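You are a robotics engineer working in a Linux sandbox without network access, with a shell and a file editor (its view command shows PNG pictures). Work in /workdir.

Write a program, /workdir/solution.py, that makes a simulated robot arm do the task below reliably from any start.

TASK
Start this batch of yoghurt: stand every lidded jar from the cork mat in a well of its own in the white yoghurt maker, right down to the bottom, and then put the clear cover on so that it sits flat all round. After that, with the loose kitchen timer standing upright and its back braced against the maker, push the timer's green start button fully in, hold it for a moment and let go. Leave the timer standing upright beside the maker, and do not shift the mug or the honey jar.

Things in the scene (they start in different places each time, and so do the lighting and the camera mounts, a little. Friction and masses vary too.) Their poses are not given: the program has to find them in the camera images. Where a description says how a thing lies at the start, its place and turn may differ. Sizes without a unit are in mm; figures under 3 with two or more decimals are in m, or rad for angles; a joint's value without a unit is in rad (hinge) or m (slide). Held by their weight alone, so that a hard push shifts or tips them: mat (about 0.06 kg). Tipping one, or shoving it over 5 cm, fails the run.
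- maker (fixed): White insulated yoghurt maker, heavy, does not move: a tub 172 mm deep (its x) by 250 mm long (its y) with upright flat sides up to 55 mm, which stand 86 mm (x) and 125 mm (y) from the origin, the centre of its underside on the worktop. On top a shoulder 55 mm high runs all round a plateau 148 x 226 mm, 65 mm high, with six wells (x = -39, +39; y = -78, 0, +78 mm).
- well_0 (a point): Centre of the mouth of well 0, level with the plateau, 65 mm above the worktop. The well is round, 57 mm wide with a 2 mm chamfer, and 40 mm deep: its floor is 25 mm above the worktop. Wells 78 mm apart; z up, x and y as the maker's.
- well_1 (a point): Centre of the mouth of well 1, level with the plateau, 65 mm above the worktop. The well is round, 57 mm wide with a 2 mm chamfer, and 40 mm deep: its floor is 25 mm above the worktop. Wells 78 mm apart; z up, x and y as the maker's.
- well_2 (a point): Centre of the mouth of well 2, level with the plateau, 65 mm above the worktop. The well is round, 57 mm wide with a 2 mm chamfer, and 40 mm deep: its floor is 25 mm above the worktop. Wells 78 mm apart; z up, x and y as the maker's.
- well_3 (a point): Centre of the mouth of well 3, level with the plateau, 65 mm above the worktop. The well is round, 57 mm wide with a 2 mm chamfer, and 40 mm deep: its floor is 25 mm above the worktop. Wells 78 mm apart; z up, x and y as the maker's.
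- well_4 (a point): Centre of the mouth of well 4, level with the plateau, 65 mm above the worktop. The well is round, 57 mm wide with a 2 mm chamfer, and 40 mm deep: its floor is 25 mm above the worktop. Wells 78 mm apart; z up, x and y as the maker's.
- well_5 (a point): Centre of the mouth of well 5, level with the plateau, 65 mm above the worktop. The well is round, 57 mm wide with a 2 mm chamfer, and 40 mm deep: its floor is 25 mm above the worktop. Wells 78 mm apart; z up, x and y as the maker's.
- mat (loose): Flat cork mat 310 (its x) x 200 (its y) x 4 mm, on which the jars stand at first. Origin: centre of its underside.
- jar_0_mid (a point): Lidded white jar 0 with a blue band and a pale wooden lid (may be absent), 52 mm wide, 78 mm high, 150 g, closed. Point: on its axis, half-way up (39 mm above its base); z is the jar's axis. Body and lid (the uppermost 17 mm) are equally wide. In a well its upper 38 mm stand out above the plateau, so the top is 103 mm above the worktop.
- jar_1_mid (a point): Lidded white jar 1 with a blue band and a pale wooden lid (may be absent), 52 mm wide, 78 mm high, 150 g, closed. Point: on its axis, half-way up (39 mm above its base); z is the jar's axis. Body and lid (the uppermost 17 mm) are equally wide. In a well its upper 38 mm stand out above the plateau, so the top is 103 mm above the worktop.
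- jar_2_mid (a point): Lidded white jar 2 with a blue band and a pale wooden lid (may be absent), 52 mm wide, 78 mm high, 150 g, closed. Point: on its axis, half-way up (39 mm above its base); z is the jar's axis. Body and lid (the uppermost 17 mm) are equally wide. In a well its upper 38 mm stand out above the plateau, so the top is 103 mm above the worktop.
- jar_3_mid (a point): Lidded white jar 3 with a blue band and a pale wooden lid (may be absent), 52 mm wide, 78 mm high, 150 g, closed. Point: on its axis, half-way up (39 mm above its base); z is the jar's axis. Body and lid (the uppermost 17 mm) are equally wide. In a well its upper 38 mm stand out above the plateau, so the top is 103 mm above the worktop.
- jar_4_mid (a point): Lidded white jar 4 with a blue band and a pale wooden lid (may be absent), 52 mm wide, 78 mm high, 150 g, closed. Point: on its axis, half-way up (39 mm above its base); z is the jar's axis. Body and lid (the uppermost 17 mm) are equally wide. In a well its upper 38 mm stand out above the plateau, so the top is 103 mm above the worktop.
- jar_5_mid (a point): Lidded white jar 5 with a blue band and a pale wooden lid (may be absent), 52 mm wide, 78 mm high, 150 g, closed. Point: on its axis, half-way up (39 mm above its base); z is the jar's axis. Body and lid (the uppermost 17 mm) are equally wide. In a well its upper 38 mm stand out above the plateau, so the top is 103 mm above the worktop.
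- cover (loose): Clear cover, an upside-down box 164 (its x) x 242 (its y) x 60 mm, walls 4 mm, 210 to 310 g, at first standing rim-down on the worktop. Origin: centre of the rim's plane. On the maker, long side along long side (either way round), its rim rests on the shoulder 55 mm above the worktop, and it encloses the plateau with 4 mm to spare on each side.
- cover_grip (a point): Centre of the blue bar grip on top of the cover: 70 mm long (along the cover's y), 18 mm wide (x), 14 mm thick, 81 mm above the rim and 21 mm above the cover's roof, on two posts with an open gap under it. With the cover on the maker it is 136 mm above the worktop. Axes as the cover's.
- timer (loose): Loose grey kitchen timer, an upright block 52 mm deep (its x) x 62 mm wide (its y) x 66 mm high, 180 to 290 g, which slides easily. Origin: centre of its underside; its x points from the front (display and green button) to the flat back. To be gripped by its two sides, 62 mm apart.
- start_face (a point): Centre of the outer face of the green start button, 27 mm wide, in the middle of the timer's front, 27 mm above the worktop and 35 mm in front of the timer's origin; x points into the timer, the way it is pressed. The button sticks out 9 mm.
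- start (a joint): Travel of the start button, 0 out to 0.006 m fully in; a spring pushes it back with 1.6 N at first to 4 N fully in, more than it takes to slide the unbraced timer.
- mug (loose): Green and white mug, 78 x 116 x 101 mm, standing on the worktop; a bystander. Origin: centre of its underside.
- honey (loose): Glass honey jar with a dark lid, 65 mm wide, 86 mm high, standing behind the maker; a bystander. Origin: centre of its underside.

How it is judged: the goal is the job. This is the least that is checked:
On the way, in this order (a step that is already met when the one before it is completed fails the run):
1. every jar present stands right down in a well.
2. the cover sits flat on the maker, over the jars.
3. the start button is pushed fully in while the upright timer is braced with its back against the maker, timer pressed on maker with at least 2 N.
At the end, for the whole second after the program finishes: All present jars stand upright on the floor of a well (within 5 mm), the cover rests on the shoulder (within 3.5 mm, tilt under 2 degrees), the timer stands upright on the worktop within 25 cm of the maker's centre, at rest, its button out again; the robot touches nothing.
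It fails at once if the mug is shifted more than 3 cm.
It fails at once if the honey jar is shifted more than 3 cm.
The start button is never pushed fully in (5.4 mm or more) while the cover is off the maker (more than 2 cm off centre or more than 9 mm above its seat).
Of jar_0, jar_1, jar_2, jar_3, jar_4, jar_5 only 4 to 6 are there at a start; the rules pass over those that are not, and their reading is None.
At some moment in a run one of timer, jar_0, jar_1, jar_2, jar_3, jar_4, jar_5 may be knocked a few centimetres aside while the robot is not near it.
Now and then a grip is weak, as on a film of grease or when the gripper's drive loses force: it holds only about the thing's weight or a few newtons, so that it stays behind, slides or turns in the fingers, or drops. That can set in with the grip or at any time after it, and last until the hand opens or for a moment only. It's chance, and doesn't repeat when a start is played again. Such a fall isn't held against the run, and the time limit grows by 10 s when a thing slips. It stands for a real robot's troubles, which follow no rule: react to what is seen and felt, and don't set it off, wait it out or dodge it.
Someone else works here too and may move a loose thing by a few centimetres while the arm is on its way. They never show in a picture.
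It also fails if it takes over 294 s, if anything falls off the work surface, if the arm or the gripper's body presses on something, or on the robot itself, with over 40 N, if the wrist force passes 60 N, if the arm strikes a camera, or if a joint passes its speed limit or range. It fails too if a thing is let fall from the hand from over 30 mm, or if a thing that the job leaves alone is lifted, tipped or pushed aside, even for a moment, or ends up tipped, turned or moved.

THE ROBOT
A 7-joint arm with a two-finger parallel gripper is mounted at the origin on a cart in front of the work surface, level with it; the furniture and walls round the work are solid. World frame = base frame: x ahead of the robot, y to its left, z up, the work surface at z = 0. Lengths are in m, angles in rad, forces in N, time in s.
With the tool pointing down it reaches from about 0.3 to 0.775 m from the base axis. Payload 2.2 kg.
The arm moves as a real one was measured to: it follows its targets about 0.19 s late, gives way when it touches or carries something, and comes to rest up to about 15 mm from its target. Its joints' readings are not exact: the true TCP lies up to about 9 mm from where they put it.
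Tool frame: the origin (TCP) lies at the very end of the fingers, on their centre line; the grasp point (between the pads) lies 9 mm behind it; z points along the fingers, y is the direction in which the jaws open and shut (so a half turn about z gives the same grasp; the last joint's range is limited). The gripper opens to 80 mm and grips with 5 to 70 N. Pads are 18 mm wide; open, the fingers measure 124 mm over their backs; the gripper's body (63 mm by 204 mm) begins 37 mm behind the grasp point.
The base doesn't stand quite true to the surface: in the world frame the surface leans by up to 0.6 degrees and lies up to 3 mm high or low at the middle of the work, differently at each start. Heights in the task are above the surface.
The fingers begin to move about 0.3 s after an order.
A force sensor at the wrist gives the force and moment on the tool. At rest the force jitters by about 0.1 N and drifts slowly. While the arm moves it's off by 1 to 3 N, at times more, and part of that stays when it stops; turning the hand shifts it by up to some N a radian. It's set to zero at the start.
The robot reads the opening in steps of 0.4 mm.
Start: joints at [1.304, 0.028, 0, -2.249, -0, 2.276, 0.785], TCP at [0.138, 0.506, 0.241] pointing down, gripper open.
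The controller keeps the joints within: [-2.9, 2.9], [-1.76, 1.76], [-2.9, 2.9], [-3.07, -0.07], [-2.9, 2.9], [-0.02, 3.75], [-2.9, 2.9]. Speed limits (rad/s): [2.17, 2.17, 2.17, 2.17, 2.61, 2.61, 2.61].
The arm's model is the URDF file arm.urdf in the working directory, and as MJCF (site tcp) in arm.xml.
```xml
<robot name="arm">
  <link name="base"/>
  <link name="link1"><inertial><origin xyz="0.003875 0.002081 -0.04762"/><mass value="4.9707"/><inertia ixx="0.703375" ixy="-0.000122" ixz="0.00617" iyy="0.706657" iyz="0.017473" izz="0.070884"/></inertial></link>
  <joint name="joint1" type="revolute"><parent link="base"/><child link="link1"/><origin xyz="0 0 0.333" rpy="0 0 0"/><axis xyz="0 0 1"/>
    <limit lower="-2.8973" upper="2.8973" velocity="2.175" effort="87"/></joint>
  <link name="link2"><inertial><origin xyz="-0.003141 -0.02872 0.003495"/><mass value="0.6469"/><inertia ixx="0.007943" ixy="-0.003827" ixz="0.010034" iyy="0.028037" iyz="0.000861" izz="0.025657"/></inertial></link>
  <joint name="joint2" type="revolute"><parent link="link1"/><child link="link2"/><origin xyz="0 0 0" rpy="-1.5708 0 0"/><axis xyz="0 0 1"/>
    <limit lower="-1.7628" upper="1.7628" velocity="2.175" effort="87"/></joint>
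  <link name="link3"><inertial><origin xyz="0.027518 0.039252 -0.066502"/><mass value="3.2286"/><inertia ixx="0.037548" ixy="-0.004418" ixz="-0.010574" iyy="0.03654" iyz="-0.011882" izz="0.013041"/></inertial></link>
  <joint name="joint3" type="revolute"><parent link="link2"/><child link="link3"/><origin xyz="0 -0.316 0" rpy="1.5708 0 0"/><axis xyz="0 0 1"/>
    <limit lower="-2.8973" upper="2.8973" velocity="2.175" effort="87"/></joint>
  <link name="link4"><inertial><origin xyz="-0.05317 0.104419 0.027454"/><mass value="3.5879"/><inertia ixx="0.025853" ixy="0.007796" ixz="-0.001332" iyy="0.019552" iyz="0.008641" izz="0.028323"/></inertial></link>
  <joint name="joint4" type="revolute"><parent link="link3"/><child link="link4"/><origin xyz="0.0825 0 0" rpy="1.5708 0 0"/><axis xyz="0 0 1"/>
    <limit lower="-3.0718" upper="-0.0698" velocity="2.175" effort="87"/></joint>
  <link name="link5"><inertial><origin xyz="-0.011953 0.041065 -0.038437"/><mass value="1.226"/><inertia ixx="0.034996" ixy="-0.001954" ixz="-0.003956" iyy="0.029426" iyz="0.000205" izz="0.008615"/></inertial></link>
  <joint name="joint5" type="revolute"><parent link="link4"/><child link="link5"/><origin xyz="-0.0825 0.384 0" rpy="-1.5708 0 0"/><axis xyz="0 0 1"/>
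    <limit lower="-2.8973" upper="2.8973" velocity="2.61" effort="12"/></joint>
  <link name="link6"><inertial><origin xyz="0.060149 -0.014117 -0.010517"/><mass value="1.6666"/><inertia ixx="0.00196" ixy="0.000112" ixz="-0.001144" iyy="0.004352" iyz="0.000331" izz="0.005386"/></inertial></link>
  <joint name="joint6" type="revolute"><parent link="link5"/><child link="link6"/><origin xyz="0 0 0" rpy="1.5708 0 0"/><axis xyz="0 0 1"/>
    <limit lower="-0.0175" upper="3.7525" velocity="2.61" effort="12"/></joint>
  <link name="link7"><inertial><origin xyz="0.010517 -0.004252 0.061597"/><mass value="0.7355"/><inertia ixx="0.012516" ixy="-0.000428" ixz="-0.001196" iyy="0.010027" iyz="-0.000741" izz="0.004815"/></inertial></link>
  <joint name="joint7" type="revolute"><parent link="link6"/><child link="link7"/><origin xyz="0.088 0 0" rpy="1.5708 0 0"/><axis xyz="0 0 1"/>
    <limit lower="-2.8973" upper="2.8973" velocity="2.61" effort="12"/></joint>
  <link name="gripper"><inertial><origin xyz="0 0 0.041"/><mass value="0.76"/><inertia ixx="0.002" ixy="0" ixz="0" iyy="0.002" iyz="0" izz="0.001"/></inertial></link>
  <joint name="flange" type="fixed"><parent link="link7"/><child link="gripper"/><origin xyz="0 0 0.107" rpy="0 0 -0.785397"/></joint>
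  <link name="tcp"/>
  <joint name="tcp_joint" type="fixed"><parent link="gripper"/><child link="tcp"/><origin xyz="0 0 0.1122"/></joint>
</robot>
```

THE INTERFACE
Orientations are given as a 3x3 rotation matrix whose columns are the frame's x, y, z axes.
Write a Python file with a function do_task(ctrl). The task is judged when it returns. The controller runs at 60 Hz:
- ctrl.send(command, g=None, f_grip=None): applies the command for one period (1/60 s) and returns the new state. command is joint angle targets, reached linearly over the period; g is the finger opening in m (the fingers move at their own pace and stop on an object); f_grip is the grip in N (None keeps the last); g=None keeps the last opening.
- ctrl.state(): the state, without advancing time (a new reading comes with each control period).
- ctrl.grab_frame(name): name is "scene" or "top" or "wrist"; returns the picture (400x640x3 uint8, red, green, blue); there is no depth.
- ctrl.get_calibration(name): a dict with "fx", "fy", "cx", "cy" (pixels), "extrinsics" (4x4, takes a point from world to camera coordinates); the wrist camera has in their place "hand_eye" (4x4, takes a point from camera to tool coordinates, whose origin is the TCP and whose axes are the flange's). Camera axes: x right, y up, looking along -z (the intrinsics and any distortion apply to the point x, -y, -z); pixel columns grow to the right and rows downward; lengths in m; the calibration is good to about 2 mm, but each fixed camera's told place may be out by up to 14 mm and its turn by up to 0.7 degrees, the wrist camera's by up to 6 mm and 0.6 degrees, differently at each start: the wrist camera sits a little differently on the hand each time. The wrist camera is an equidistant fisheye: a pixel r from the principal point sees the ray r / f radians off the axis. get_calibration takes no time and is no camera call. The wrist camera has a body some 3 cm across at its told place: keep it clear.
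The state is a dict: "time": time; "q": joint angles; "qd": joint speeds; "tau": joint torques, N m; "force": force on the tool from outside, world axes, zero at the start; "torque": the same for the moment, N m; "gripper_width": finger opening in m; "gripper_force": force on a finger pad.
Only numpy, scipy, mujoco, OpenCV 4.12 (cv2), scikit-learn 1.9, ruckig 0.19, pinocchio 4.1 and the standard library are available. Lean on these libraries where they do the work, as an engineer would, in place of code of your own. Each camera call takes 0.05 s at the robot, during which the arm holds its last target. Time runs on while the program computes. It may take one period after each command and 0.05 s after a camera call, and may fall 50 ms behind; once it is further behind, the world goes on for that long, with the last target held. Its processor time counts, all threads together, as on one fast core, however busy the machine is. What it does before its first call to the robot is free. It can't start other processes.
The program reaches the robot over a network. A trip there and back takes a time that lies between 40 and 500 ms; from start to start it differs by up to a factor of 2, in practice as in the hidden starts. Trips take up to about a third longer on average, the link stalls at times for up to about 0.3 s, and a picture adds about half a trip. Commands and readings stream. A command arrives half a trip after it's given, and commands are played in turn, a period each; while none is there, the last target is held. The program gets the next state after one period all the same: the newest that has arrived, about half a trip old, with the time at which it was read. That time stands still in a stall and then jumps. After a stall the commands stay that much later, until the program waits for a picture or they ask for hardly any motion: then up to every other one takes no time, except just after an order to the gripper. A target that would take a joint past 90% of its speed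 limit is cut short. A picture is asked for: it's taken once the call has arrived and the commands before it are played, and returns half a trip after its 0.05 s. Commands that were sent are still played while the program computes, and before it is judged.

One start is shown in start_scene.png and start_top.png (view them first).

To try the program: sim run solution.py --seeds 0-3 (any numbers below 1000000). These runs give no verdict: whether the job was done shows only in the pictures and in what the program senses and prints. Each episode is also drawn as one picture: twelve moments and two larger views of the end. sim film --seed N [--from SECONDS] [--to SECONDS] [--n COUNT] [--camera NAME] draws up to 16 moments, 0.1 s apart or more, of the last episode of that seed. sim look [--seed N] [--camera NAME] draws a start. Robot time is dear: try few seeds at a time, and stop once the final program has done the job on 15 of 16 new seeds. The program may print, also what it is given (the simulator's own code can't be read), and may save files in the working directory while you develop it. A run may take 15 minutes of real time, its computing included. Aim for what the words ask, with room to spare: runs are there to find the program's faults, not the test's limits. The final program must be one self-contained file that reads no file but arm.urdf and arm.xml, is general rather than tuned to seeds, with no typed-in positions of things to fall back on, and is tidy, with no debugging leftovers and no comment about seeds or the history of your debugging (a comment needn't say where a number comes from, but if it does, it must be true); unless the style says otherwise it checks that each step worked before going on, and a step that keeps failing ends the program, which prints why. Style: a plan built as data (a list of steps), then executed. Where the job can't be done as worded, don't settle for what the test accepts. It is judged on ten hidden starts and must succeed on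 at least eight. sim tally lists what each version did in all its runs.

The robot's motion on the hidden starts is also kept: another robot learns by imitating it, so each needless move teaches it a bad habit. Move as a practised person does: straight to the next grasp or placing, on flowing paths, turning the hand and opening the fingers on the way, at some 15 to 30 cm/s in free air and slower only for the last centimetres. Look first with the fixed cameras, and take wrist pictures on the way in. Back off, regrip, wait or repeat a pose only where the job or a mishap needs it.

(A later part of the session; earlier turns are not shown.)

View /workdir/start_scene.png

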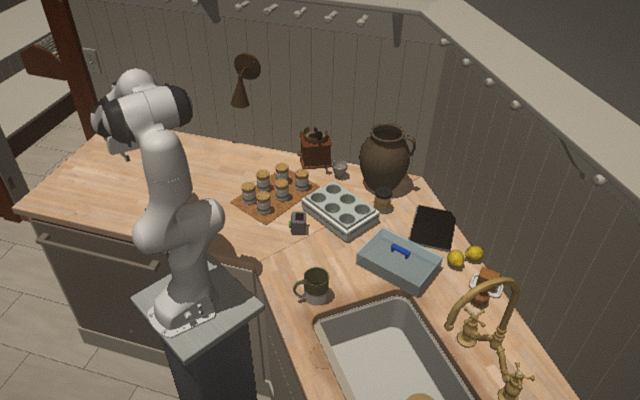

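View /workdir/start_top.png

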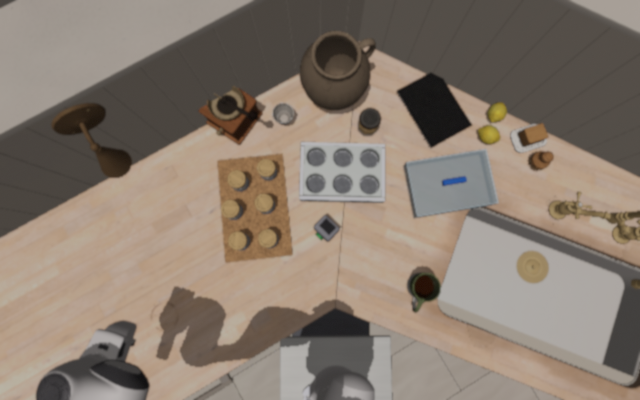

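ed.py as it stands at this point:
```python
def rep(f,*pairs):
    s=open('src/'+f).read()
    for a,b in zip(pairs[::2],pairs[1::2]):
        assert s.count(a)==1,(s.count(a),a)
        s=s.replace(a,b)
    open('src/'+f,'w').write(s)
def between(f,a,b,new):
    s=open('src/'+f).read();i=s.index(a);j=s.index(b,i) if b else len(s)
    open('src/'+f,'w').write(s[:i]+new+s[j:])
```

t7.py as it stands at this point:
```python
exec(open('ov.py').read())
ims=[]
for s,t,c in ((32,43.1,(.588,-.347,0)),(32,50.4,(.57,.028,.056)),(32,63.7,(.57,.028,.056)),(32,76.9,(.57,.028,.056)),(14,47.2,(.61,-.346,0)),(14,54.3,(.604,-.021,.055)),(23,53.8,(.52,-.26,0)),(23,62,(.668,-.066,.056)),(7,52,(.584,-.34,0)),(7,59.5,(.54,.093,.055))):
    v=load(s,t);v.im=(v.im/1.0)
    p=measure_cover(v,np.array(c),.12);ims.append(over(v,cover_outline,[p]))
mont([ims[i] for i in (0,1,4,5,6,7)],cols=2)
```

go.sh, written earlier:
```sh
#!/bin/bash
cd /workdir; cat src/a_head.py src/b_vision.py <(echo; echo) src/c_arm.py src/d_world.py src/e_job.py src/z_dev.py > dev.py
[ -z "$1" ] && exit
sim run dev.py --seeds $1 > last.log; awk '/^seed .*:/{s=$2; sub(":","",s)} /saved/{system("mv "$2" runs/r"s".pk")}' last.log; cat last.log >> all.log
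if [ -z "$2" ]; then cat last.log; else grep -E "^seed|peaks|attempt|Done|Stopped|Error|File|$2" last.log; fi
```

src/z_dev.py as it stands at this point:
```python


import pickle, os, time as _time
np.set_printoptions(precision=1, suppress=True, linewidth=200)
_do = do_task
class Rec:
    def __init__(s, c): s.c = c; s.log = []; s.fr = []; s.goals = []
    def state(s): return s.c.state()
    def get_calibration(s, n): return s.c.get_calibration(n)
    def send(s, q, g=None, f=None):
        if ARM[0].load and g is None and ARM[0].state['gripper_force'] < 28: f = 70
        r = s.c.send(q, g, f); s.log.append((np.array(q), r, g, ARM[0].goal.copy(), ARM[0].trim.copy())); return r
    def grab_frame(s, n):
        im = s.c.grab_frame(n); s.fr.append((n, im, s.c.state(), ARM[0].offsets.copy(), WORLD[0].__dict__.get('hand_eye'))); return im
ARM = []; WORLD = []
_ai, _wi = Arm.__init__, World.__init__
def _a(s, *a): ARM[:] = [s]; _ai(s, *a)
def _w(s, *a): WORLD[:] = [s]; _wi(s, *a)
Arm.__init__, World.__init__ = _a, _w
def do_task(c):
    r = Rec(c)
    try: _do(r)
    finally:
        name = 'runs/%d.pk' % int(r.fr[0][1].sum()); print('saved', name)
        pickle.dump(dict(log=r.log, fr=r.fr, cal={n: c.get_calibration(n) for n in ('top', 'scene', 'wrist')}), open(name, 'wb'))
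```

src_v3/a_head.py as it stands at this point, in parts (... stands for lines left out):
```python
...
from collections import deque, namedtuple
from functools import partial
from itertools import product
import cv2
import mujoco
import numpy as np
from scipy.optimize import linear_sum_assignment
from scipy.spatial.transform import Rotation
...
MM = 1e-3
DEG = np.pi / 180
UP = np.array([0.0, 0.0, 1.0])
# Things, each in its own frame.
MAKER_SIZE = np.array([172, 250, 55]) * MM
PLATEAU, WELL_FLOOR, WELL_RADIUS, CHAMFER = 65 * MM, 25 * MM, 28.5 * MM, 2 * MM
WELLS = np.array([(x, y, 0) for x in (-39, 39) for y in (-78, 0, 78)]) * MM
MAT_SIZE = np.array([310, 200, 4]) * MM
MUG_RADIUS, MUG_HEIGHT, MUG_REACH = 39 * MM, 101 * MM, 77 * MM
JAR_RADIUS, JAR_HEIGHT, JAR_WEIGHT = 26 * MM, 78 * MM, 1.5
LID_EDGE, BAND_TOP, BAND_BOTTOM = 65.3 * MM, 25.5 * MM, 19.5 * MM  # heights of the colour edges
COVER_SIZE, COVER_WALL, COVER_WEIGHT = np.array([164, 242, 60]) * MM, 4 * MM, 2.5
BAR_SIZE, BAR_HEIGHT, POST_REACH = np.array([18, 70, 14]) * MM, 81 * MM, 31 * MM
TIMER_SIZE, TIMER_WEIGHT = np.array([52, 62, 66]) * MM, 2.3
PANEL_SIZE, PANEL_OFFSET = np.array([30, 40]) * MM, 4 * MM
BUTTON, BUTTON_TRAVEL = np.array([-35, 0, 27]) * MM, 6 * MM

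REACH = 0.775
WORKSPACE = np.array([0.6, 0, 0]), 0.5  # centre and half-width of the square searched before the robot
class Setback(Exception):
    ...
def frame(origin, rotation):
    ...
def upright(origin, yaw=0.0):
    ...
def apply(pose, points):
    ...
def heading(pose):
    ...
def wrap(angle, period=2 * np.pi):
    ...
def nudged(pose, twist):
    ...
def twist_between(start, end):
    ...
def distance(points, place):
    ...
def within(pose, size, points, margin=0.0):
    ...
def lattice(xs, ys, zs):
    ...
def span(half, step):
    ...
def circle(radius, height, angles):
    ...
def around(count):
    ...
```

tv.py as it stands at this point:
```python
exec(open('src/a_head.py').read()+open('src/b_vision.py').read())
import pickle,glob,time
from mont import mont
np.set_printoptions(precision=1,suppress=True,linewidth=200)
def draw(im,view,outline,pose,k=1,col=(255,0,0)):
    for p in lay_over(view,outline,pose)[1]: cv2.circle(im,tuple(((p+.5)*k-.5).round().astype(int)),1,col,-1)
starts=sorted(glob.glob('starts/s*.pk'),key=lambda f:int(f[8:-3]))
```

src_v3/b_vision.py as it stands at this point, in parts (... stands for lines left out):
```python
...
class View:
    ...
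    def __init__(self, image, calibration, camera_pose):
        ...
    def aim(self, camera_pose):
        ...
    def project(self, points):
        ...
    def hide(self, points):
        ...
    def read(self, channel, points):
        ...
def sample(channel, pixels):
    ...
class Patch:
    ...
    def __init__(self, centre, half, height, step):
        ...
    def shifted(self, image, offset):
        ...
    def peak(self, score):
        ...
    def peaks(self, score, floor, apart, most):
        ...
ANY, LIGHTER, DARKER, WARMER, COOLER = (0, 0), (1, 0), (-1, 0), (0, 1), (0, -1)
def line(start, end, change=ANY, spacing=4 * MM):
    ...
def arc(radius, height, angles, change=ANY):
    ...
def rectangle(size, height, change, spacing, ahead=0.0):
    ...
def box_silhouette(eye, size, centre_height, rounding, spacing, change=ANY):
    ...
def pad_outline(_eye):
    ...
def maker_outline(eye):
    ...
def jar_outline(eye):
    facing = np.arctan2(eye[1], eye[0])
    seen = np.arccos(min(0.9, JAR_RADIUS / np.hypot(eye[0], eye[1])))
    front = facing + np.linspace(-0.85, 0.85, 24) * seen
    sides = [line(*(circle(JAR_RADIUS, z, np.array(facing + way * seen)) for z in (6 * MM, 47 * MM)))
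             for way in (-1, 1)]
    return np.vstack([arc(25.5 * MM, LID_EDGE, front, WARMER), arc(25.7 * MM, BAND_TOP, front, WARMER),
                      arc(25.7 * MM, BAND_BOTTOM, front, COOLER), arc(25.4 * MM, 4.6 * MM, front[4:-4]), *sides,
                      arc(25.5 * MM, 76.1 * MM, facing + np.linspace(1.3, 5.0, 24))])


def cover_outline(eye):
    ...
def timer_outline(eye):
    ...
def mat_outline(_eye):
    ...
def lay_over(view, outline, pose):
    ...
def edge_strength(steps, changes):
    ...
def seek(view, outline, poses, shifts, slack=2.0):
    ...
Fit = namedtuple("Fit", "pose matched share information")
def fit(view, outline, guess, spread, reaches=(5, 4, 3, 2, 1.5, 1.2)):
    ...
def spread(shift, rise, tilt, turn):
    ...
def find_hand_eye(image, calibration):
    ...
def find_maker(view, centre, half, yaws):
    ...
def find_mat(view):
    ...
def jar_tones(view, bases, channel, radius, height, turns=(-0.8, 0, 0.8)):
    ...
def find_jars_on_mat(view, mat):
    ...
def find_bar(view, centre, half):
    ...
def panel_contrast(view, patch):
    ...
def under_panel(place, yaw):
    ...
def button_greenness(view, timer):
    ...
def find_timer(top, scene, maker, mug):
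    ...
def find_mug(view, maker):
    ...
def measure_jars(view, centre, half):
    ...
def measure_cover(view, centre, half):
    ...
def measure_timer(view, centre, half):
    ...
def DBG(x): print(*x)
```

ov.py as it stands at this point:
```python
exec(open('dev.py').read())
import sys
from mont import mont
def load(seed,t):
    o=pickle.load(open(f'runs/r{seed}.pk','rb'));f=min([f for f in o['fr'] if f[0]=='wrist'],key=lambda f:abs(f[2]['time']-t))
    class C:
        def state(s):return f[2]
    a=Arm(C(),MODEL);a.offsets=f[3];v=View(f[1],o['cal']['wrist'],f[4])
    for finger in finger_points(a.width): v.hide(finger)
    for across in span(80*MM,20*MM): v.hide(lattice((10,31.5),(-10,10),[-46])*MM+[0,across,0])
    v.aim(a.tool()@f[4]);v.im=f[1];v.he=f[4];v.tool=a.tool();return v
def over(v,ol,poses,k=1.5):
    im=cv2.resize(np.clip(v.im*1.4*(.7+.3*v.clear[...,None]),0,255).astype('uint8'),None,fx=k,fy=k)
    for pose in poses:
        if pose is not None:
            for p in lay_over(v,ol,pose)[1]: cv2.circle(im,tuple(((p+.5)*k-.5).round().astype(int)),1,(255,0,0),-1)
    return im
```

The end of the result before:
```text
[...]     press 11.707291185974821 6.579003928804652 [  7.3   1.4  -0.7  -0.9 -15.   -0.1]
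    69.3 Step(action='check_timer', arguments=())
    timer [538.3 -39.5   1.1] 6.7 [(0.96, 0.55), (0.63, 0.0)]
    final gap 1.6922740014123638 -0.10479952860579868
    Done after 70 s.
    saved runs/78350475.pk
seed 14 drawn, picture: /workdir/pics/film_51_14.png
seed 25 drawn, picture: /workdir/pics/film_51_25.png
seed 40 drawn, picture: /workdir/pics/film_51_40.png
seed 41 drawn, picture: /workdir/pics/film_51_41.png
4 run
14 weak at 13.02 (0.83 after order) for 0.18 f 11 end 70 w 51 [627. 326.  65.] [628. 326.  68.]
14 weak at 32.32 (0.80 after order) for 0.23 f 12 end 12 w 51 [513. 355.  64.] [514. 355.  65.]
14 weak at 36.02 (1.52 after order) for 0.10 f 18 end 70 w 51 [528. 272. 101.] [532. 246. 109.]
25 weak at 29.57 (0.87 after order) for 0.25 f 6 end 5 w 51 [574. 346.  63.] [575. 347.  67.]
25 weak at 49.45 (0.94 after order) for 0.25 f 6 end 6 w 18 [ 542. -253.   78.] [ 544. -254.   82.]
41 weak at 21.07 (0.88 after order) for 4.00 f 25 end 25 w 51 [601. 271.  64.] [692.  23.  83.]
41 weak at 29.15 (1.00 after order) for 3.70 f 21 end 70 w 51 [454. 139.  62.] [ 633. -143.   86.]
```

```bash
cd /workdir && python - <<'E'
from ed import *
rep('z_dev.py',"        if ARM[0].load and g is None and ARM[0].state['gripper_force'] < 28: f = 70\n","")
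E
./go.sh; cat > t7.py <<'E'
exec(open('ov.py').read())
ims=[]
for s in (25,41):
  o=pickle.load(open(f'runs/r{s}.pk','rb'))
  for f in o['fr']:
    if f[0]=='wrist' and abs(f[2]['gripper_width']-.0514)<.002:
        v=load(s,f[2]['time']);v.aim(v.he)
        held=frame([0,0,.0535],np.diag([1,-1,-1.]))
        r=fit(v,jar_outline,held,JAR_PLAY);print(s,round(f[2]['time'],1),twist_between(held,r.pose)*1000,r.matched)
        ims.append(over(v,jar_outline,[r.pose],2)[100:800,300:1000])
mont([ims[i] for i in (0,1,2,3,4,5)],cols=3)
E
python t7.py
```

View /workdir/m.png

```text
25 15.4 [ -4.4  -0.1   1.5   1.  -25.9   0. ] 99
25 23.2 [ -3.7   0.1   1.3   0.1 -29.6   0. ] 98
25 34.8 [ -2.6   0.1   2.5  -0.5 -28.9  -0. ] 90
25 43.2 [-0.7 -0.  -0.2  1.8  0.8 -0. ] 104
25 48.0 [ 0.3 -0.1 -0.5 -0.3  4.6  0. ] 10
25 51.1 [-0.6  0.1  0.1 -0.  -2.1  0. ] 10
25 58.7 [ -1.2  -0.4   1.6  -0.5 -20.4  -0. ] 10
41 7.3 [  1.2  -0.5   0.5   3.8 -28.7   0. ] 87
41 15.1 [ 1.3 -0.3  0.1  0.4 -2.8  0. ] 99
41 22.7 [ 1.  -0.2  0.7 -1.  -6.2 -0. ] 102
41 31.0 [ 1.5 -0.1 -1.  -1.2 -7.8 -0. ] 104
41 39.1 [ 1.2 -0.3 -0.2  1.2 -8.2  0. ] 98
41 46.8 [ 1.1 -0.4 -0.7  2.8 -6.4  0. ] 99
41 51.4 [ -2.   -1.    1.2  -0.2 -16.4   0. ] 7
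41 58.2 [ 1.2 -0.2 -1.   0.  12.8  0. ] 10
```

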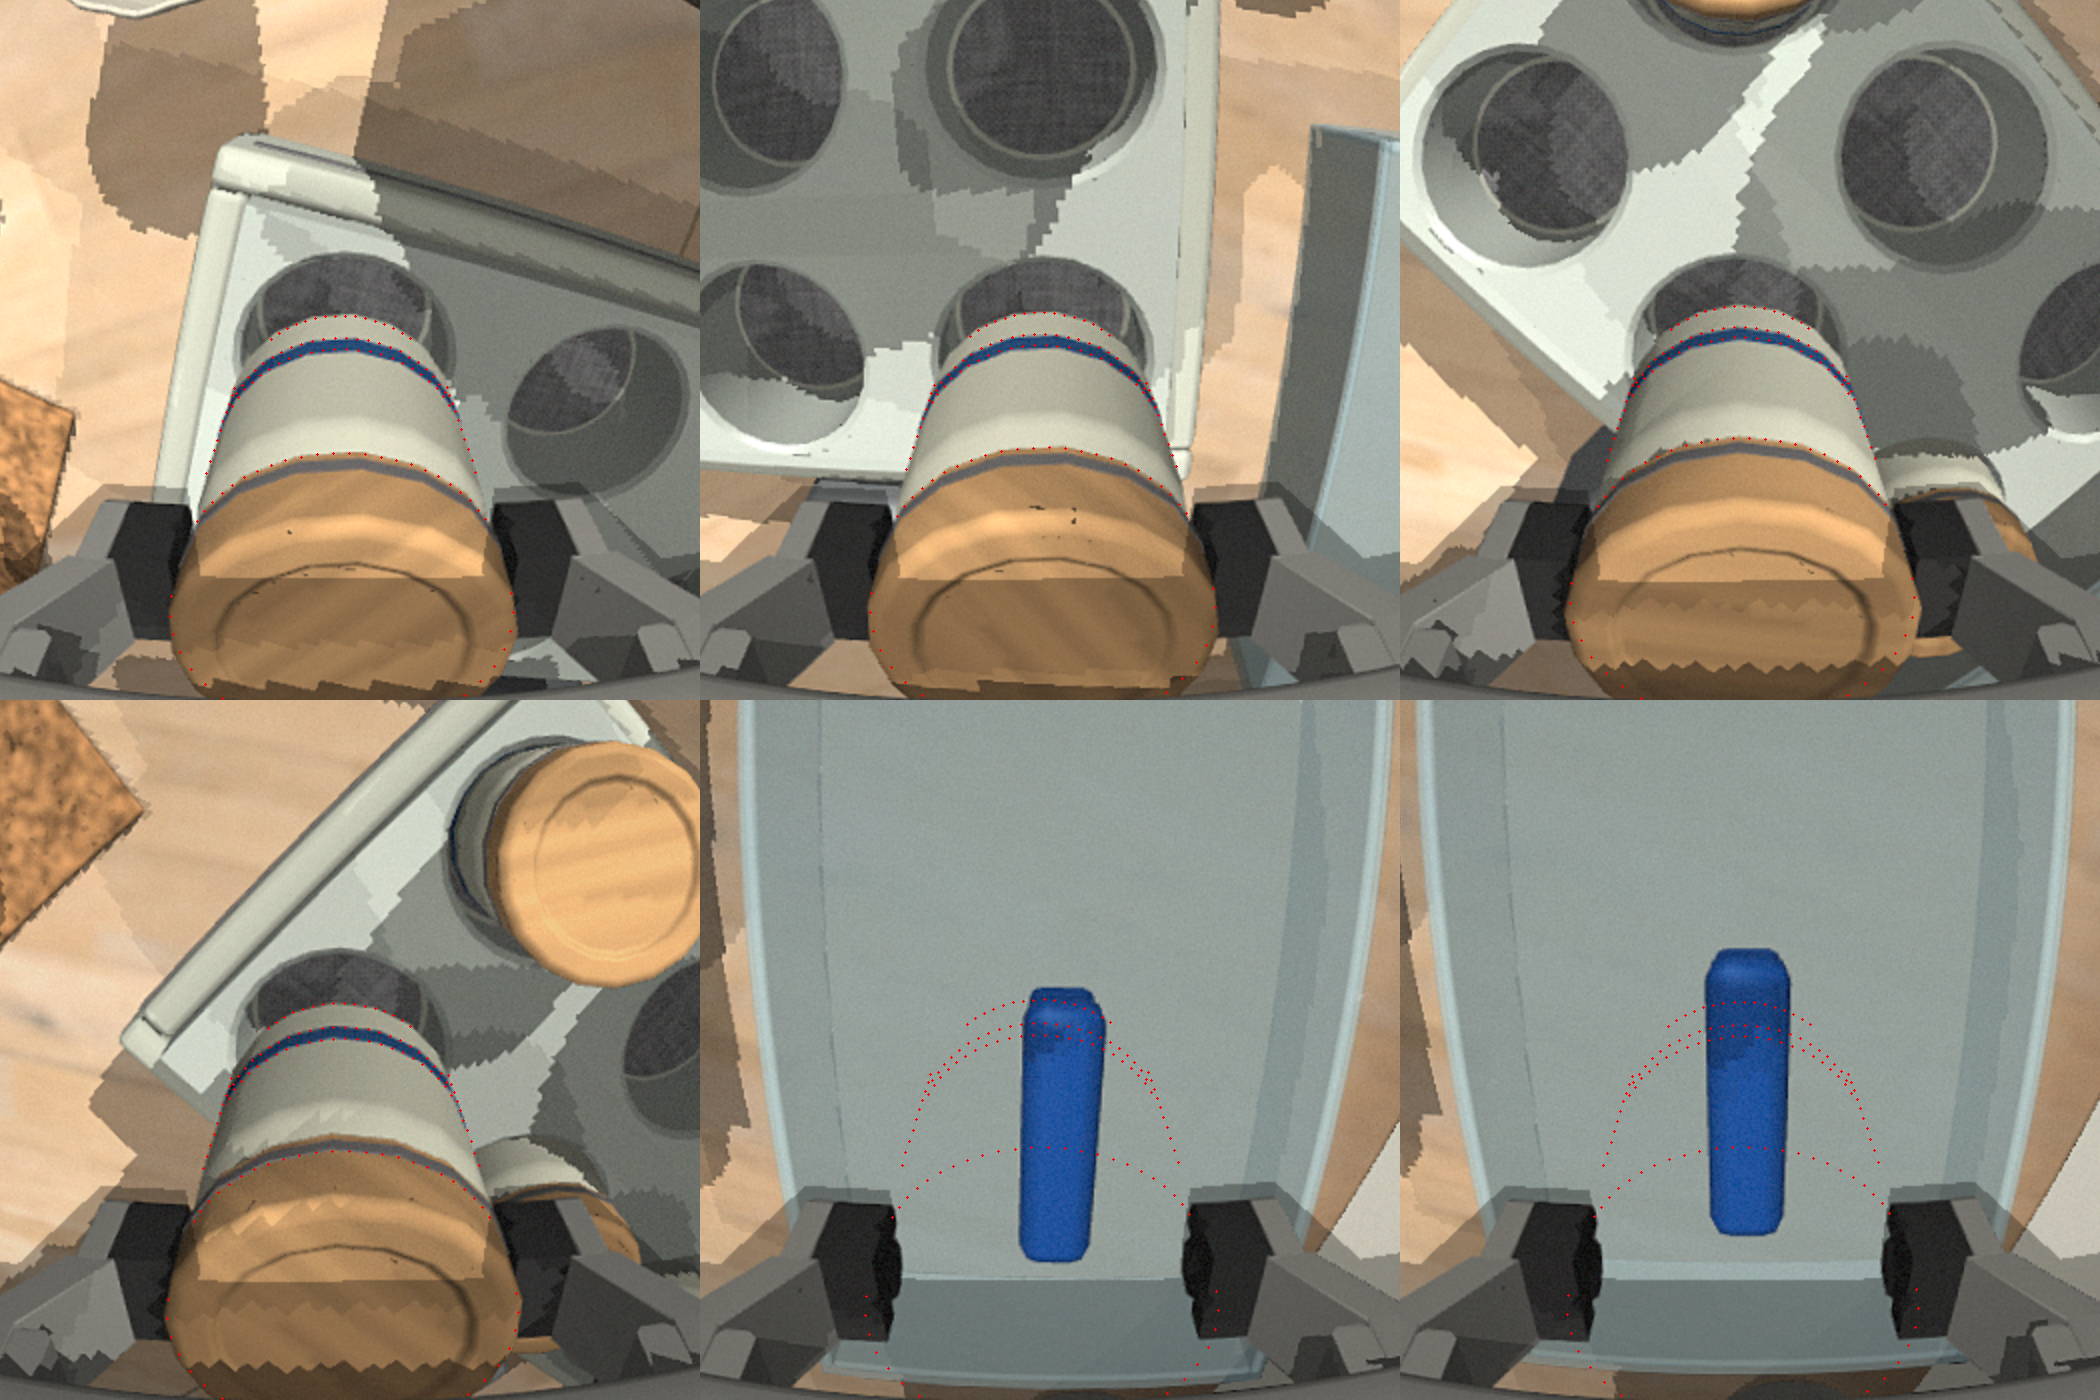

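```bash
cd /workdir && cat > t8.py <<'E'
exec(open('ov.py').read())
for s,t in ((25,43.2),(41,15.1),(41,39.1)):
        v=load(s,t);v.aim(v.he)
        held=frame([0,0,.0535],np.diag([1,-1,-1.]))
        p=fit(v,jar_outline,held,JAR_PLAY).pose
        zs=np.arange(58,68,.5)*MM
        print((np.array([v.read(v.warm,apply(p,circle(25.5*MM,z,np.linspace(-.4,.4,9)))[None]).mean() for z in zs])*100).round())
E
python t8.py
cat > t9.py <<'E'
exec(open('ov.py').read())
def DBG(x):pass
R=[];J=[]
for s in (25,41,40,14,7,23,32,3):
  o=pickle.load(open(f'runs/r{s}.pk','rb'))
  for f in o['fr'][3:]:
    if f[0]=='wrist' and abs(f[2]['gripper_width']-.0514)<.001 and f[2]['gripper_force']>5:
        v=load(s,f[2]['time']);v.aim(v.he)
        held=frame([0,0,.0535],np.diag([1,-1,-1.]))
        r=fit(v,jar_outline,held,JAR_PLAY);R.append([*(twist_between(held,r.pose)*1000)[[0,2,4]],r.share*100])
    elif f[0]=='wrist' and abs(f[2]['gripper_width']-.076)<.001:
        v=load(s,f[2]['time']);c=v.tool[:3,3]*[1,1,0]+[0,0,.005]
        js=measure_jars(v,c,.11);j=min(js,key=lambda j:distance(j[:3,3],c),default=None)
        J.append([len(js),0,0,0] if j is None else [len(js),distance(j[:3,3],c)*1000,j[2,3]*1000,100*fit(v,jar_outline,j,spread(1,1,1,1),(1.2,)).share])
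print(np.array(R).T.round().astype(int));print(np.array(J).T.round().astype(int))
E
python t9.py
```

```text
[11. 11. 11. 11. 13. 18. 29. 40. 41. 27. 11.  3.  3.  5. 15. 33. 48. 54. 55. 55.]
[ 7.  7.  7.  7.  8. 13. 22. 31. 29. 16.  5. -1. -2.  0. 10. 26. 40. 46. 47. 46.]
[ 7.  7.  7.  7.  8. 13. 23. 32. 30. 18.  5. -1. -2.  2. 11. 26. 40. 46. 47. 47.]
[[ -4  -4  -3  -1   1   1   1   1   1   1   0   2   1   1  -1   0  -1   0   0   0   1   0   0  -1   1   1   1   1   1   1  -1   0  -3  -1  -1  -5   1   1   0   0]
 [  1   1   2   0   0   0   1  -1   0  -1   1  -1   0   0   0   0   1   4   0   4   1   0   1   1   2   2   0   0  -2   1   1   1   3   2   1   2   0   0   1   1]
 [-26 -30 -29   1 -29  -3  -6  -8  -8  -6 -15  -4   0   4   4  -2   3   3   4  -3  -7   3   4   4 -13  -4  -6  -7  -3  -4  10  -6 -25   8   8 -30 -12  -7 -10  -7]
 [ 92  91  83  96  81  92  94  96  91  92  93  96  94  94  90  99  97  98  94  98  99  98  98  97  88  95  94  97  96  94  97  99  89  99  98  12  97  98  97  96]]
[[  2   2   1   1   1   2   3   2   2   2   1   2   2   1   1   1   2   1   1   1   1   1   2   2   2   2   2   1   3   1   2   1   2   1   2   3   2   2   1   3   2   1   1]
 [  6   5   1   1   5   7   3   4   1   1   1   8   5 114   3   1  28   5   1   3   3   2   8   2   6   9   1   1   5   3   3   1   3   3  17   4  14   1   2   6   4   7   2]
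 [  5   5   3   3   4  11   2   2   3   2   3  10   6   5   5   5  10   3   3   2   3   3  12   7   7   6   6   7  12   3   5   1   4   2  10   5   6   5   8   3   0   2   0]
 [ 95  97  95  95  98  96  94  92  92  89  93  95  92  84  93  92  98  89  91  95  92  91  92  98  95  95  91  91  98  95  95  92  92  95  95  95  94  95  90  98  92  98  95]]
```

```bash
cd /workdir && python - <<'E'
from ed import *
rep('a_head.py',"LID_EDGE, BAND_TOP, BAND_BOTTOM = 65.3 * MM, 25.5 * MM, 19.5 * MM  # heights of the colour edges",
"GROOVE_TOP, LID_EDGE, BAND_TOP, BAND_BOTTOM = np.array([65.5, 60.7, 25.5, 19.5]) * MM  # heights of the colour edges")
rep('b_vision.py',"""    return np.vstack([arc(25.5 * MM, LID_EDGE, front, WARMER), arc(25.7 * MM, BAND_TOP, front, WARMER),
""","""    return np.vstack([arc(25.5 * MM, GROOVE_TOP, front[::2], WARMER), arc(25.5 * MM, LID_EDGE, front[1::2], WARMER),
                      arc(25.7 * MM, BAND_TOP, front, WARMER),
""")
E
./go.sh; python t9.py; cat > t7.py <<'E'
exec(open('ov.py').read())
o=pickle.load(open(f'runs/r40.pk','rb'));print([round(f[2]['time'],1) for f in o['fr']])
v=load(40,19.5);c=v.tool[:3,3]*[1,1,0]+[0,0,.005];print(c)
js=measure_jars(v,c,.11)
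mont([over(v,jar_outline,js,2)],cols=1)
E
python t7.py; grep -A12 "16.9 Step" last.log
```

View /workdir/m.png

```text
[[ -3  -2  -1  -1   1   1   1   1   1   1   0   2   1   1  -1   0  -1   0   0   0   1   0   0  -1   1   1   1   1   1   0  -1   0  -1  -1  -1  -3   1   1   0   0]
 [ -1  -1   0   0   1   0   1   0   0   0   1  -1   0   0   0   0   1   5   0   4   1   0   1   1   3   2   0   0  -2   2   1   1   1   2   1   1   0   0   1   1]
 [ 11   5   4   1 -27  -3  -7  -7  -8  -7 -16  -5  -1   3   4  -3   2   2   4  -4  -8   2   4   3 -10  -3  -7  -9  -3  -4  10  -7   8   7   7 -14 -13  -7 -11  -7]
 [ 96  94  94  93  78  88  92  91  86  89  90  92  90  91  85  96  95  95  90  96  95  96  96  96  86  92  92  95  92  94  94  96  94  96  96   9  93  95  96  95]]
[[  2   3   1   1   1   2   3   2   2   2   1   2   2   1   1   1   2   1   1   1   1   1   2   2   2   2   2   1   3   1   2   1   2   1   2   3   2   2   1   3   2   1   1]
 [  6   5   1   1   5   7   3   4   1   1   1   8   5 114   3   1  28   5   1   3   3   2   8   2   6   9   1   1   5   3   3   1   3   3  17   4  14   1   2   6   4   7   2]
 [  5   5   3   3   4  11   2   2   3   2   3  10   6   5   5   5  10   3   2   2   3   2  12   7   7   6   6   7  12   3   4   1   4   2  10   5   6   5   8   3   0   2   0]
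 [ 86  91  89  88  90  89  86  86  85  83  86  87  84  77  86  84  94  82  83  88  85  83  85  90  89  89  85  83  90  88  89  85  85  86  86  88  86  87  80  90  85  89  87]]
[0.1, 0.3, 0.5, 3.5, 6.9, 11.3, 14.7, 19.4, 20.3, 23.5, 28.1, 31.8, 36.3, 36.6, 40.0, 43.2, 45.0, 47.6, 54.7]
[0.4 0.2 0. ]
jar [329.2 298.7   5.1] 88 0.77
    16.9 Step(action='load_jar', arguments=(1,))
    jar [459.9 182.7   3.1] 112 0.98
    jar [329.  298.7   4.4] 95 0.82
    jar [459.2 183.2   5.1] 123 0.93
    grasp [-0.1 -0.1 53.7] 0.05135 39.993926882743835 [-0.2 -0.1  0.1]
    held [ 0.7 -0.2  0.   1.6 -0.6 -0. ] [ 0.6 -0.2 53.7] 106 0.98
    maker [ 0.  -0.1  0.2 -1.4 -0.2  0.8] 169 0.89
      kf [ 625.1  -76.9    1.1   -3.1    2.5 -151.5] [ 0.7  6.6  5.7 -5.3 12.1  0.2  1.8]
    lower [ 0.4 -0.   0.3 -0.1 -0.9 -1.4] [-1.2  0.5  3.8] True
    25.5 Step(action='load_jar', arguments=(2,))
    jar [329.3 299.1   5.5] 121 0.92
    jar [331.6 243.1   6. ] 11 0.09
    jar [380.  283.2  -0.9] 15 0.12
```

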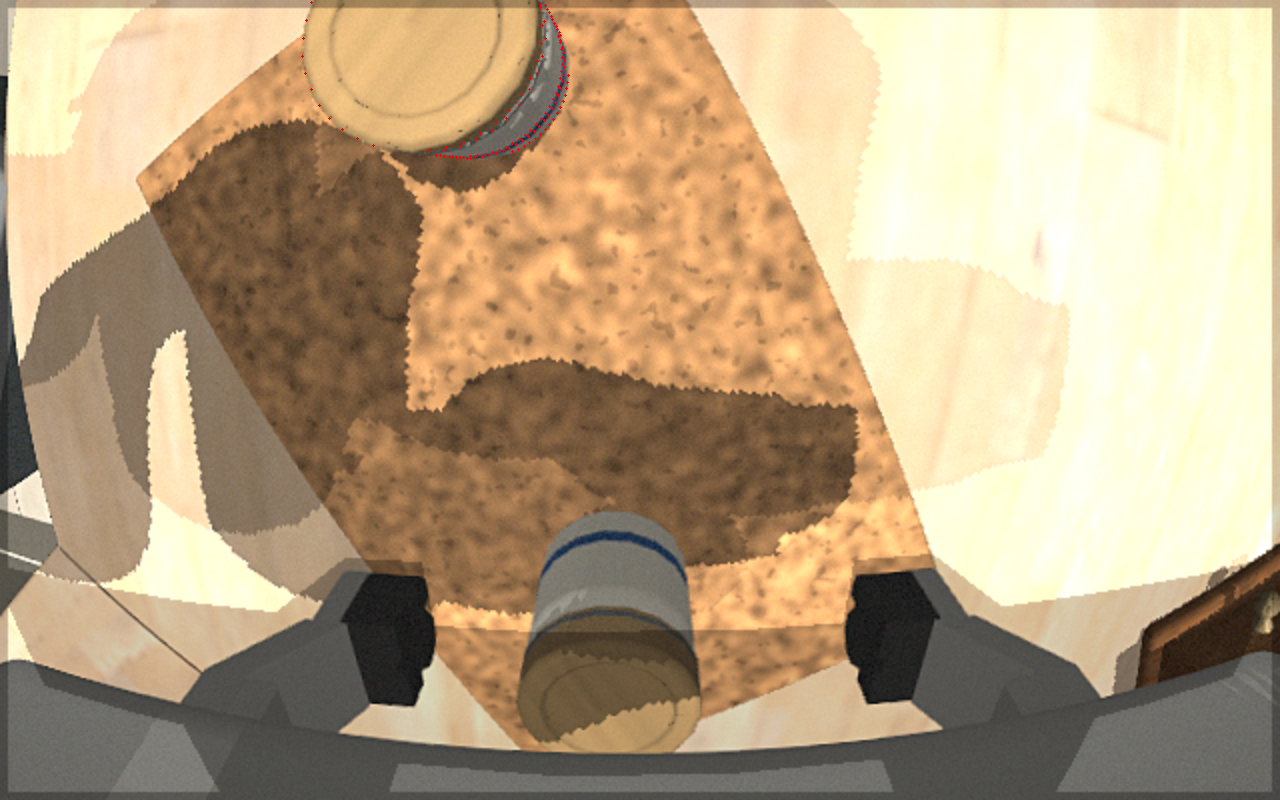

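```bash
cd /workdir && sed -i 's/lattice((10,31.5),(-10,10)/lattice((-10,20),(-10,10)/' ov.py && cat > src/y_drop.py <<'E'

# dev only: let things fall in mid-carry, to try the recovery
_carry = Job.carry; DROP = dict(n=0, t=None, rng=None)
def _c(s, goal, shape, name):
    if DROP['rng'] is None: DROP['rng'] = np.random.default_rng(int(abs(s.world.maker[1, 3]) * 1e6))
    key = name + str(len(s.world.filled) if name == 'jar' else '')
    if key not in DROP and key in WHICH:
        DROP[key] = 1; DROP['t'] = s.arm.state['time'] + DROP['rng'].uniform(*WHICH[key]); DROP['w'] = s.held_width
    return _carry(s, goal, shape, name)
Job.carry = _c
WHICH = {'jar0': (0.4, 1.4), 'jar2': (0.4, 1.4), 'jar3': (0.4, 1.4), 'cover': (0.4, 1.6)}
_send = Rec.send
def _s(s, q, g=None, f=None):
    t = ARM[0].state['time']
    if DROP['t'] and t > DROP['t']:
        if 'open' not in DROP: DROP['open'] = 0; g = DROP['w'] + 0.004; print('   induced drop', round(t, 1), ARM[0].pose()[:3] * 1000)
        DROP['open'] += 1
        if DROP['open'] > 10: g = 0.0; DROP['t'] = None; del DROP['open']
    return _send(s, q, g, f)
Rec.send = _s
E
sed -i 's#src/z_dev.py > dev.py#src/z_dev.py $EXTRA > dev.py#' go.sh; EXTRA=src/y_drop.py ./go.sh 42,43,44,45 | grep -vE "^    (jar|  kf|maker|timer|grasp) "
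```

```text
seed 42: stopped at 46.25 s: the program stopped with an error, or used up its computing time (46.25 s, 1.65 s of it while the program computed)
  peaks (forces smoothed over 0.04 s; joint_speed as a share of its limit): {'wrist_N': 6.54, 'joint_speed': 0.54}; upsets: ['jar_1 knocked at 32.0 s']
  printed:
    Traceback (most recent call last):
      File "/workdir/dev.py", line 1662, in do_task
        try: _do(r)
             ~~~^^^
      File "/workdir/dev.py", line 1638, in do_task
        execute(job, build_plan(job))
        ~~~~~~~^^^^^^^^^^^^^^^^^^^^^^
      File "/workdir/dev.py", line 1620, in execute
        pending.extendleft(reversed(getattr(job, step.action)(*step.arguments) or []))
                                    ~~~~~~~~~~~~~~~~~~~~~~~~~^^^^^^^^^^^^^^^^^
      File "/workdir/dev.py", line 1293, in find_jar
        return self.pick_fallen_jar(jar)
               ~~~~~~~~~~~~~~~~~~~~^^^^^
      File "/workdir/dev.py", line 1310, in pick_fallen_jar
        options += [(cost, grip)] * (room >= 0 and abs(grip[4]) < 60 * DEG)
                   ~~~~~~~~~~~~~~~^~~~~~~~~~~~~~~~~~~~~~~~~~~~~~~~~~~~~~~~~
    TypeError: can't multiply sequence by non-int of type 'numpy.bool'
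    late/early 0.01 True 0.015 True
    0.4 Step(action='load_jar', arguments=(3,))
       induced drop 5.7 [603.   15.8 139.4]
    6.4 s: it slipped from the fingers
    6.4 Step(action='find_jar', arguments=(array([ 0.6, -0.1,  0.1]),))
    well [ 520.1 -135.9   25. ] -0.53 [-3.9  2.1  2.4 -3.3 -4.4 -0. ] 9 0.19
    well [515.3 -58.   25. ] -0.53 [ 0.9  0.9 -0.7 -1.1  1.   0. ] 5 0.1
    well [510.6  19.9  25. ] 0.01 [ 4.2  1.  -3.1 -1.9  5.1  0. ] 8 0.17
    well [ 597.9 -131.1   25. ] -0.03 [-3.  -0.8  2.1  0.8 -3.7  0. ] 7 0.15
    well [593.2 -53.2  25. ] -0.03 [ 1.2 -1.4 -0.6  2.1  1.5  0. ] 4 0.08
    well [588.4  24.6  25. ] -0.07 [-0.8  0.4  0.4 -0.4 -1.2  0. ] 5 0.1
    stray [584.  -85.   72.1] [ -1.8   0.5 100. ] [(23, 0.19), (21, 0.17), (36, 0.27), (29, 0.23), (23, 0.17), (36, 0.27), (113, 0.86), (26, 0.2)]
    7.7 Step(action='load_jar', arguments=(3,))
    held [ 1.  -0.6 -0.2  4.  14.3 -0. ] [ 0.6 -0.6 52. ] 102 0.94
    lower [ 1.3  0.2  0.8 -0.7  1.3 -3.9] [-0.9  0.3  3.1] True
    13.5 Step(action='load_jar', arguments=(4,))
    held [ 0.5  0.   0.2 -1.6  5.7  0. ] [ 0.6  0.  53.3] 103 0.95
    lower [ 0.7  0.  -0.1 -1.3  0.6 -2.1] [-1.  -0.1  3. ] True
    20.8 Step(action='load_jar', arguments=(5,))
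       induced drop 25.9 [587.   32.5 142.1]
    held [ 0.4 -0.1  0.2 -1.7 -0.6  0. ] [ 0.8 -0.1 54.7] 105 0.97
    lower [ 0.6  0.6 46.8  1.7 -1.7 -1.7] [-0.1  0.6  0.6] True
    26.7 s: it slipped from the fingers
    26.7 Step(action='find_jar', arguments=(array([0.6, 0. , 0.1]),))
    well [ 521.1 -126.4   26.6] 0.02 [-3.7 -0.4  1.3  0.3 -4.8  0. ] 4 0.08
    well [515.3 -48.6  26.9] -0.0 [-1.3  1.2 -0.4 -1.5 -1.7  0. ] 7 0.15
    well [509.5  29.2  27.1] -0.03 [ 1.1 -3.4  1.5  4.5  1.5  0. ] 8 0.17
    well [587.2  35.   27.3] 0.38 [-0.1 -0.1 -0.5 -1.1 -0.6  0. ] 48 1.0
    28.0 Step(action='load_jar', arguments=(5,))
    28.0 Step(action='load_jar', arguments=(0,))
       induced drop 31.5 [440.7 107.8 133.8]
    32.2 s: it slipped from the fingers
    32.2 Step(action='find_jar', arguments=(array([ 0.5, -0. ,  0.1]),))
    well [ 521.1 -126.4   26.6] 0.0 [ 3.8  4.7 -1.8 -5.5  5.5  0. ] 6 0.12
    well [515.3 -48.6  26.9] -0.05 [ 1.5 -3.6  3.1  4.3  2.1 -0. ] 4 0.08
    well [509.5  29.2  27.1] -0.04 [-1.1  1.6 -0.6 -2.2 -1.3 -0. ] 5 0.1
    stray [571.2 213.7   5. ] [  0.2   1.  100. ] [(115, 0.87), (123, 0.93), (117, 0.89), (117, 0.89), (116, 0.88), (28, 0.21), (27, 0.2), (45, 0.34)]
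    33.4 Step(action='load_jar', arguments=(0,))
    held [ 0.1  0.1  0.9 -1.9  6.9  0. ] [ 0.4  0.1 55. ] 105 0.97
    lower [ 0.6 -0.3 -1.8 -0.9 -2.2 -0.1] [-0.7 -0.2  2.2] True
    41.1 Step(action='load_jar', arguments=(1,))
    43.5 s: the jar is not where it stood
    43.5 Step(action='find_jar', arguments=(array([0.5, 0.3, 0. ]),))
    well [515.4 -49.3  26.5] -0.01 [-1.6 -0.9  1.2  0.9 -1.9  0. ] 5 0.14
    well [509.8  28.5  26.7] -0.01 [ 1.6 -0.3  0.9  0.1  1.9 -0. ] 1 0.03
    stray [503.   79.1  42.4] [17.  98.3 -7.5] [(23, 0.19), (31, 0.23), (22, 0.17), (23, 0.19), (22, 0.17), (25, 0.19), (15, 0.11), (16, 0.12)]
    well [515.4 -49.3  26.5] -0.02 [0. 0. 0. 0. 0. 0.] 0 0.0
    well [509.8  28.5  26.7] -0.03 [0. 0. 0. 0. 0. 0.] 0 0.0
    stray [433.8  30.3  28.5] [-99.8  -5.5   2.5] [(108, 0.85), (44, 0.33), (34, 0.26), (108, 0.85), (29, 0.22), (108, 0.85), (36, 0.27), (34, 0.26)]
    saved runs/75502260.pk
seed 43: stopped at 18.22 s: the program stopped with an error, or used up its computing time (18.22 s, 1.0 s of it while the program computed)
  peaks (forces smoothed over 0.04 s; joint_speed as a share of its limit): {'wrist_N': 9.96, 'joint_speed': 0.64}
  printed:
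    Traceback (most recent call last):
      File "/workdir/dev.py", line 1662, in do_task
        try: _do(r)
             ~~~^^^
      File "/workdir/dev.py", line 1638, in do_task
        execute(job, build_plan(job))
        ~~~~~~~^^^^^^^^^^^^^^^^^^^^^^
      File "/workdir/dev.py", line 1620, in execute
        pending.extendleft(reversed(getattr(job, step.action)(*step.arguments) or []))
                                    ~~~~~~~~~~~~~~~~~~~~~~~~~^^^^^^^^^^^^^^^^^
      File "/workdir/dev.py", line 1293, in find_jar
        return self.pick_fallen_jar(jar)
               ~~~~~~~~~~~~~~~~~~~~^^^^^
      File "/workdir/dev.py", line 1310, in pick_fallen_jar
        options += [(cost, grip)] * (room >= 0 and abs(grip[4]) < 60 * DEG)
                   ~~~~~~~~~~~~~~~^~~~~~~~~~~~~~~~~~~~~~~~~~~~~~~~~~~~~~~~~
    TypeError: can't multiply sequence by non-int of type 'numpy.bool'
    late/early 0.015 False 0.01 True
    0.5 Step(action='look_at_maker', arguments=())
    4.2 Step(action='brace_timer', arguments=())
    held [ 0.3 -0.1 -0.5 -1.4 -2.5  2.1] [-7.4 -0.1 41.6] 108 1.0
    11.2 Step(action='load_jar', arguments=(5,))
       induced drop 15.7 [576.8 208.3 124.6]
    16.4 s: it slipped from the fingers
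    16.4 Step(action='find_jar', arguments=(array([0.6, 0.1, 0.1]),))
    well [577.4 -74.1  26.2] 0.03 [ 1.3  4.9 -5.  -5.5  0.8  0. ] 8 0.17
    well [566.7   3.1  26. ] -0.07 [-0.8 -1.5  1.4  1.6 -0.9  0. ] 2 0.05
    well [556.   80.4  25.8] -0.03 [ 2.9  0.7 -2.6 -0.9  3.4 -0. ] 8 0.17
    well [654.7 -63.4  26.2] 0.05 [-2.   3.9 -2.9 -4.5 -2.7  0. ] 3 0.06
    well [644.   13.9  26. ] -0.07 [-3.6 -0.2  1.8  0.4 -4.4  0. ] 4 0.08
    well [633.2  91.1  25.8] -0.03 [-4.   0.5  1.6 -0.9 -4.9  0. ] 4 0.08
    stray [603.6 166.2  21.6] [-9.8 99.5  0.7] [(99, 0.75), (75, 0.57), (99, 0.75), (75, 0.57), (17, 0.14), (21, 0.16), (42, 0.35), (100, 0.76)]
    saved runs/67708633.pk
seed 44: stopped at 8.19 s: the program stopped with an error, or used up its computing time (8.19 s, 0.97 s of it while the program computed)
  peaks (forces smoothed over 0.04 s; joint_speed as a share of its limit): {'wrist_N': 2.77, 'joint_speed': 0.54}
  printed:
    Traceback (most recent call last):
      File "/workdir/dev.py", line 1662, in do_task
        try: _do(r)
             ~~~^^^
      File "/workdir/dev.py", line 1638, in do_task
        execute(job, build_plan(job))
        ~~~~~~~^^^^^^^^^^^^^^^^^^^^^^
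      File "/workdir/dev.py", line 1620, in execute
        pending.extendleft(reversed(getattr(job, step.action)(*step.arguments) or []))
                                    ~~~~~~~~~~~~~~~~~~~~~~~~~^^^^^^^^^^^^^^^^^
      File "/workdir/dev.py", line 1293, in find_jar
        return self.pick_fallen_jar(jar)
               ~~~~~~~~~~~~~~~~~~~~^^^^^
      File "/workdir/dev.py", line 1310, in pick_fallen_jar
        options += [(cost, grip)] * (room >= 0 and abs(grip[4]) < 60 * DEG)
                   ~~~~~~~~~~~~~~~^~~~~~~~~~~~~~~~~~~~~~~~~~~~~~~~~~~~~~~~~
    TypeError: can't multiply sequence by non-int of type 'numpy.bool'
    late/early 0.015 True 0.015 True
    0.5 Step(action='load_jar', arguments=(4,))
       induced drop 5.6 [585.7 240.7  94. ]
    6.3 s: it slipped from the fingers
    6.3 Step(action='find_jar', arguments=(array([0.6, 0.2, 0.1]),))
    well [617.  -66.7  25. ] -0.02 [ 2.3  1.7 -1.5 -1.8  2.9  0. ] 7 0.15
    well [601.5   9.7  25. ] -0.02 [ 0.7 -2.   2.1  2.   1.   0. ] 4 0.08
    well [586.1  86.2  25. ] -0.1 [-2.9  2.6 -1.8 -2.9 -4.   0. ] 7 0.15
    well [693.5 -51.2  25. ] 0.01 [-3.6  0.6 -3.7  0.5 -4.  -0. ] 8 0.17
    well [678.   25.2  25. ] -0.02 [-0.  -4.4  3.2  5.7  0.7 -0. ] 3 0.06
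    well [662.5 101.7  25. ] -0.01 [-0.   1.3 -0.6 -1.7  0.  -0. ] 6 0.12
    stray [602.9 220.8  31.4] [-31.   95.1  -2.1] [(110, 0.83), (47, 0.36), (66, 0.5), (26, 0.2), (34, 0.26), (47, 0.36), (55, 0.42), (20, 0.15)]
    saved runs/68959151.pk
seed 45: stopped at 26.74 s: the program stopped with an error, or used up its computing time (26.74 s, 0.88 s of it while the program computed)
  peaks (forces smoothed over 0.04 s; joint_speed as a share of its limit): {'wrist_N': 20.6, 'joint_speed': 0.51}
  printed:
    Traceback (most recent call last):
      File "/workdir/dev.py", line 1662, in do_task
        try: _do(r)
             ~~~^^^
      File "/workdir/dev.py", line 1638, in do_task
        execute(job, build_plan(job))
        ~~~~~~~^^^^^^^^^^^^^^^^^^^^^^
      File "/workdir/dev.py", line 1620, in execute
        pending.extendleft(reversed(getattr(job, step.action)(*step.arguments) or []))
                                    ~~~~~~~~~~~~~~~~~~~~~~~~~^^^^^^^^^^^^^^^^^
      File "/workdir/dev.py", line 1293, in find_jar
        return self.pick_fallen_jar(jar)
               ~~~~~~~~~~~~~~~~~~~~^^^^^
      File "/workdir/dev.py", line 1310, in pick_fallen_jar
        options += [(cost, grip)] * (room >= 0 and abs(grip[4]) < 60 * DEG)
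                   ~~~~~~~~~~~~~~~^~~~~~~~~~~~~~~~~~~~~~~~~~~~~~~~~~~~~~~~~
    TypeError: can't multiply sequence by non-int of type 'numpy.bool'
    late/early 0.015 True 0.015 True
    0.6 Step(action='load_jar', arguments=(5,))
       induced drop 5.9 [646.1  60.7 139.5]
    held [  0.8  -0.1  12.3 -19.   20.4  -0.5] [ 0.9 -0.1 66. ] 110 0.9
    lower [ 0.6  8.1 39.9  7.3  2.8 -3.3] [-7.   3.6 14.8] True
    held [ 4.7  0.8  0.8  4.4 28.9 -0. ] [ 5.5  0.8 66.8] 112 0.93
    8.5 s: load_jar, attempt 1: the jar caught on the well's rim
    8.5 Step(action='load_jar', arguments=(5,))
    held [ -4.3  -0.1   0.5   0.2 -54.3   0. ] [ 1.3  0.7 67.3] 112 0.94
    lower [ 0.7 -0.1 -0.6  0.1 -3.   1.3] [-1.9  0.5  3. ] True
    11.6 Step(action='load_jar', arguments=(0,))
    held [ 0.8 -0.1  0.4 -0.5 -4.5 -0. ] [ 1.2 -0.1 53. ] 103 0.95
    lower [ 1.3 -0.4 -0.5 -1.1 -3.5 -1.7] [-1.7  0.6  3.2] True
    19.3 Step(action='load_jar', arguments=(1,))
       induced drop 24.4 [544.8  15.3 139.7]
    25.2 s: it slipped from the fingers
    25.2 Step(action='find_jar', arguments=(array([ 0.6, -0. ,  0.1]),))
    well [589.3 -44.1  26.1] 0.05 [-4.2  0.4 -0.8 -0.9 -6.4 -0. ] 25 0.52
    well [580.2  33.4  26.3] -0.07 [-1.2  1.9  0.5 -2.3 -1.6  0. ] 6 0.12
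    well [ 675.9 -112.5   25.8] -0.01 [-1.5  3.1 -2.8 -3.4 -1.8 -0. ] 10 0.21
    well [666.7 -35.   26. ] -0.01 [-1.3 -1.9 -1.3  2.7 -1.5 -0. ] 3 0.06
    stray [584.7 -40.2  53.2] [ 37.5 -30.6  87.5] [(125, 0.95), (14, 0.16), (16, 0.35), (13, 0.14), (31, 0.23), (27, 0.2), (36, 0.29), (99, 0.75)]
    saved runs/68947698.pk
seed 42 drawn, picture: /workdir/pics/film_55_42.png
seed 43 drawn, picture: /workdir/pics/film_55_43.png
seed 44 drawn, picture: /workdir/pics/film_55_44.png
seed 45 drawn, picture: /workdir/pics/film_55_45.png
4 run
```

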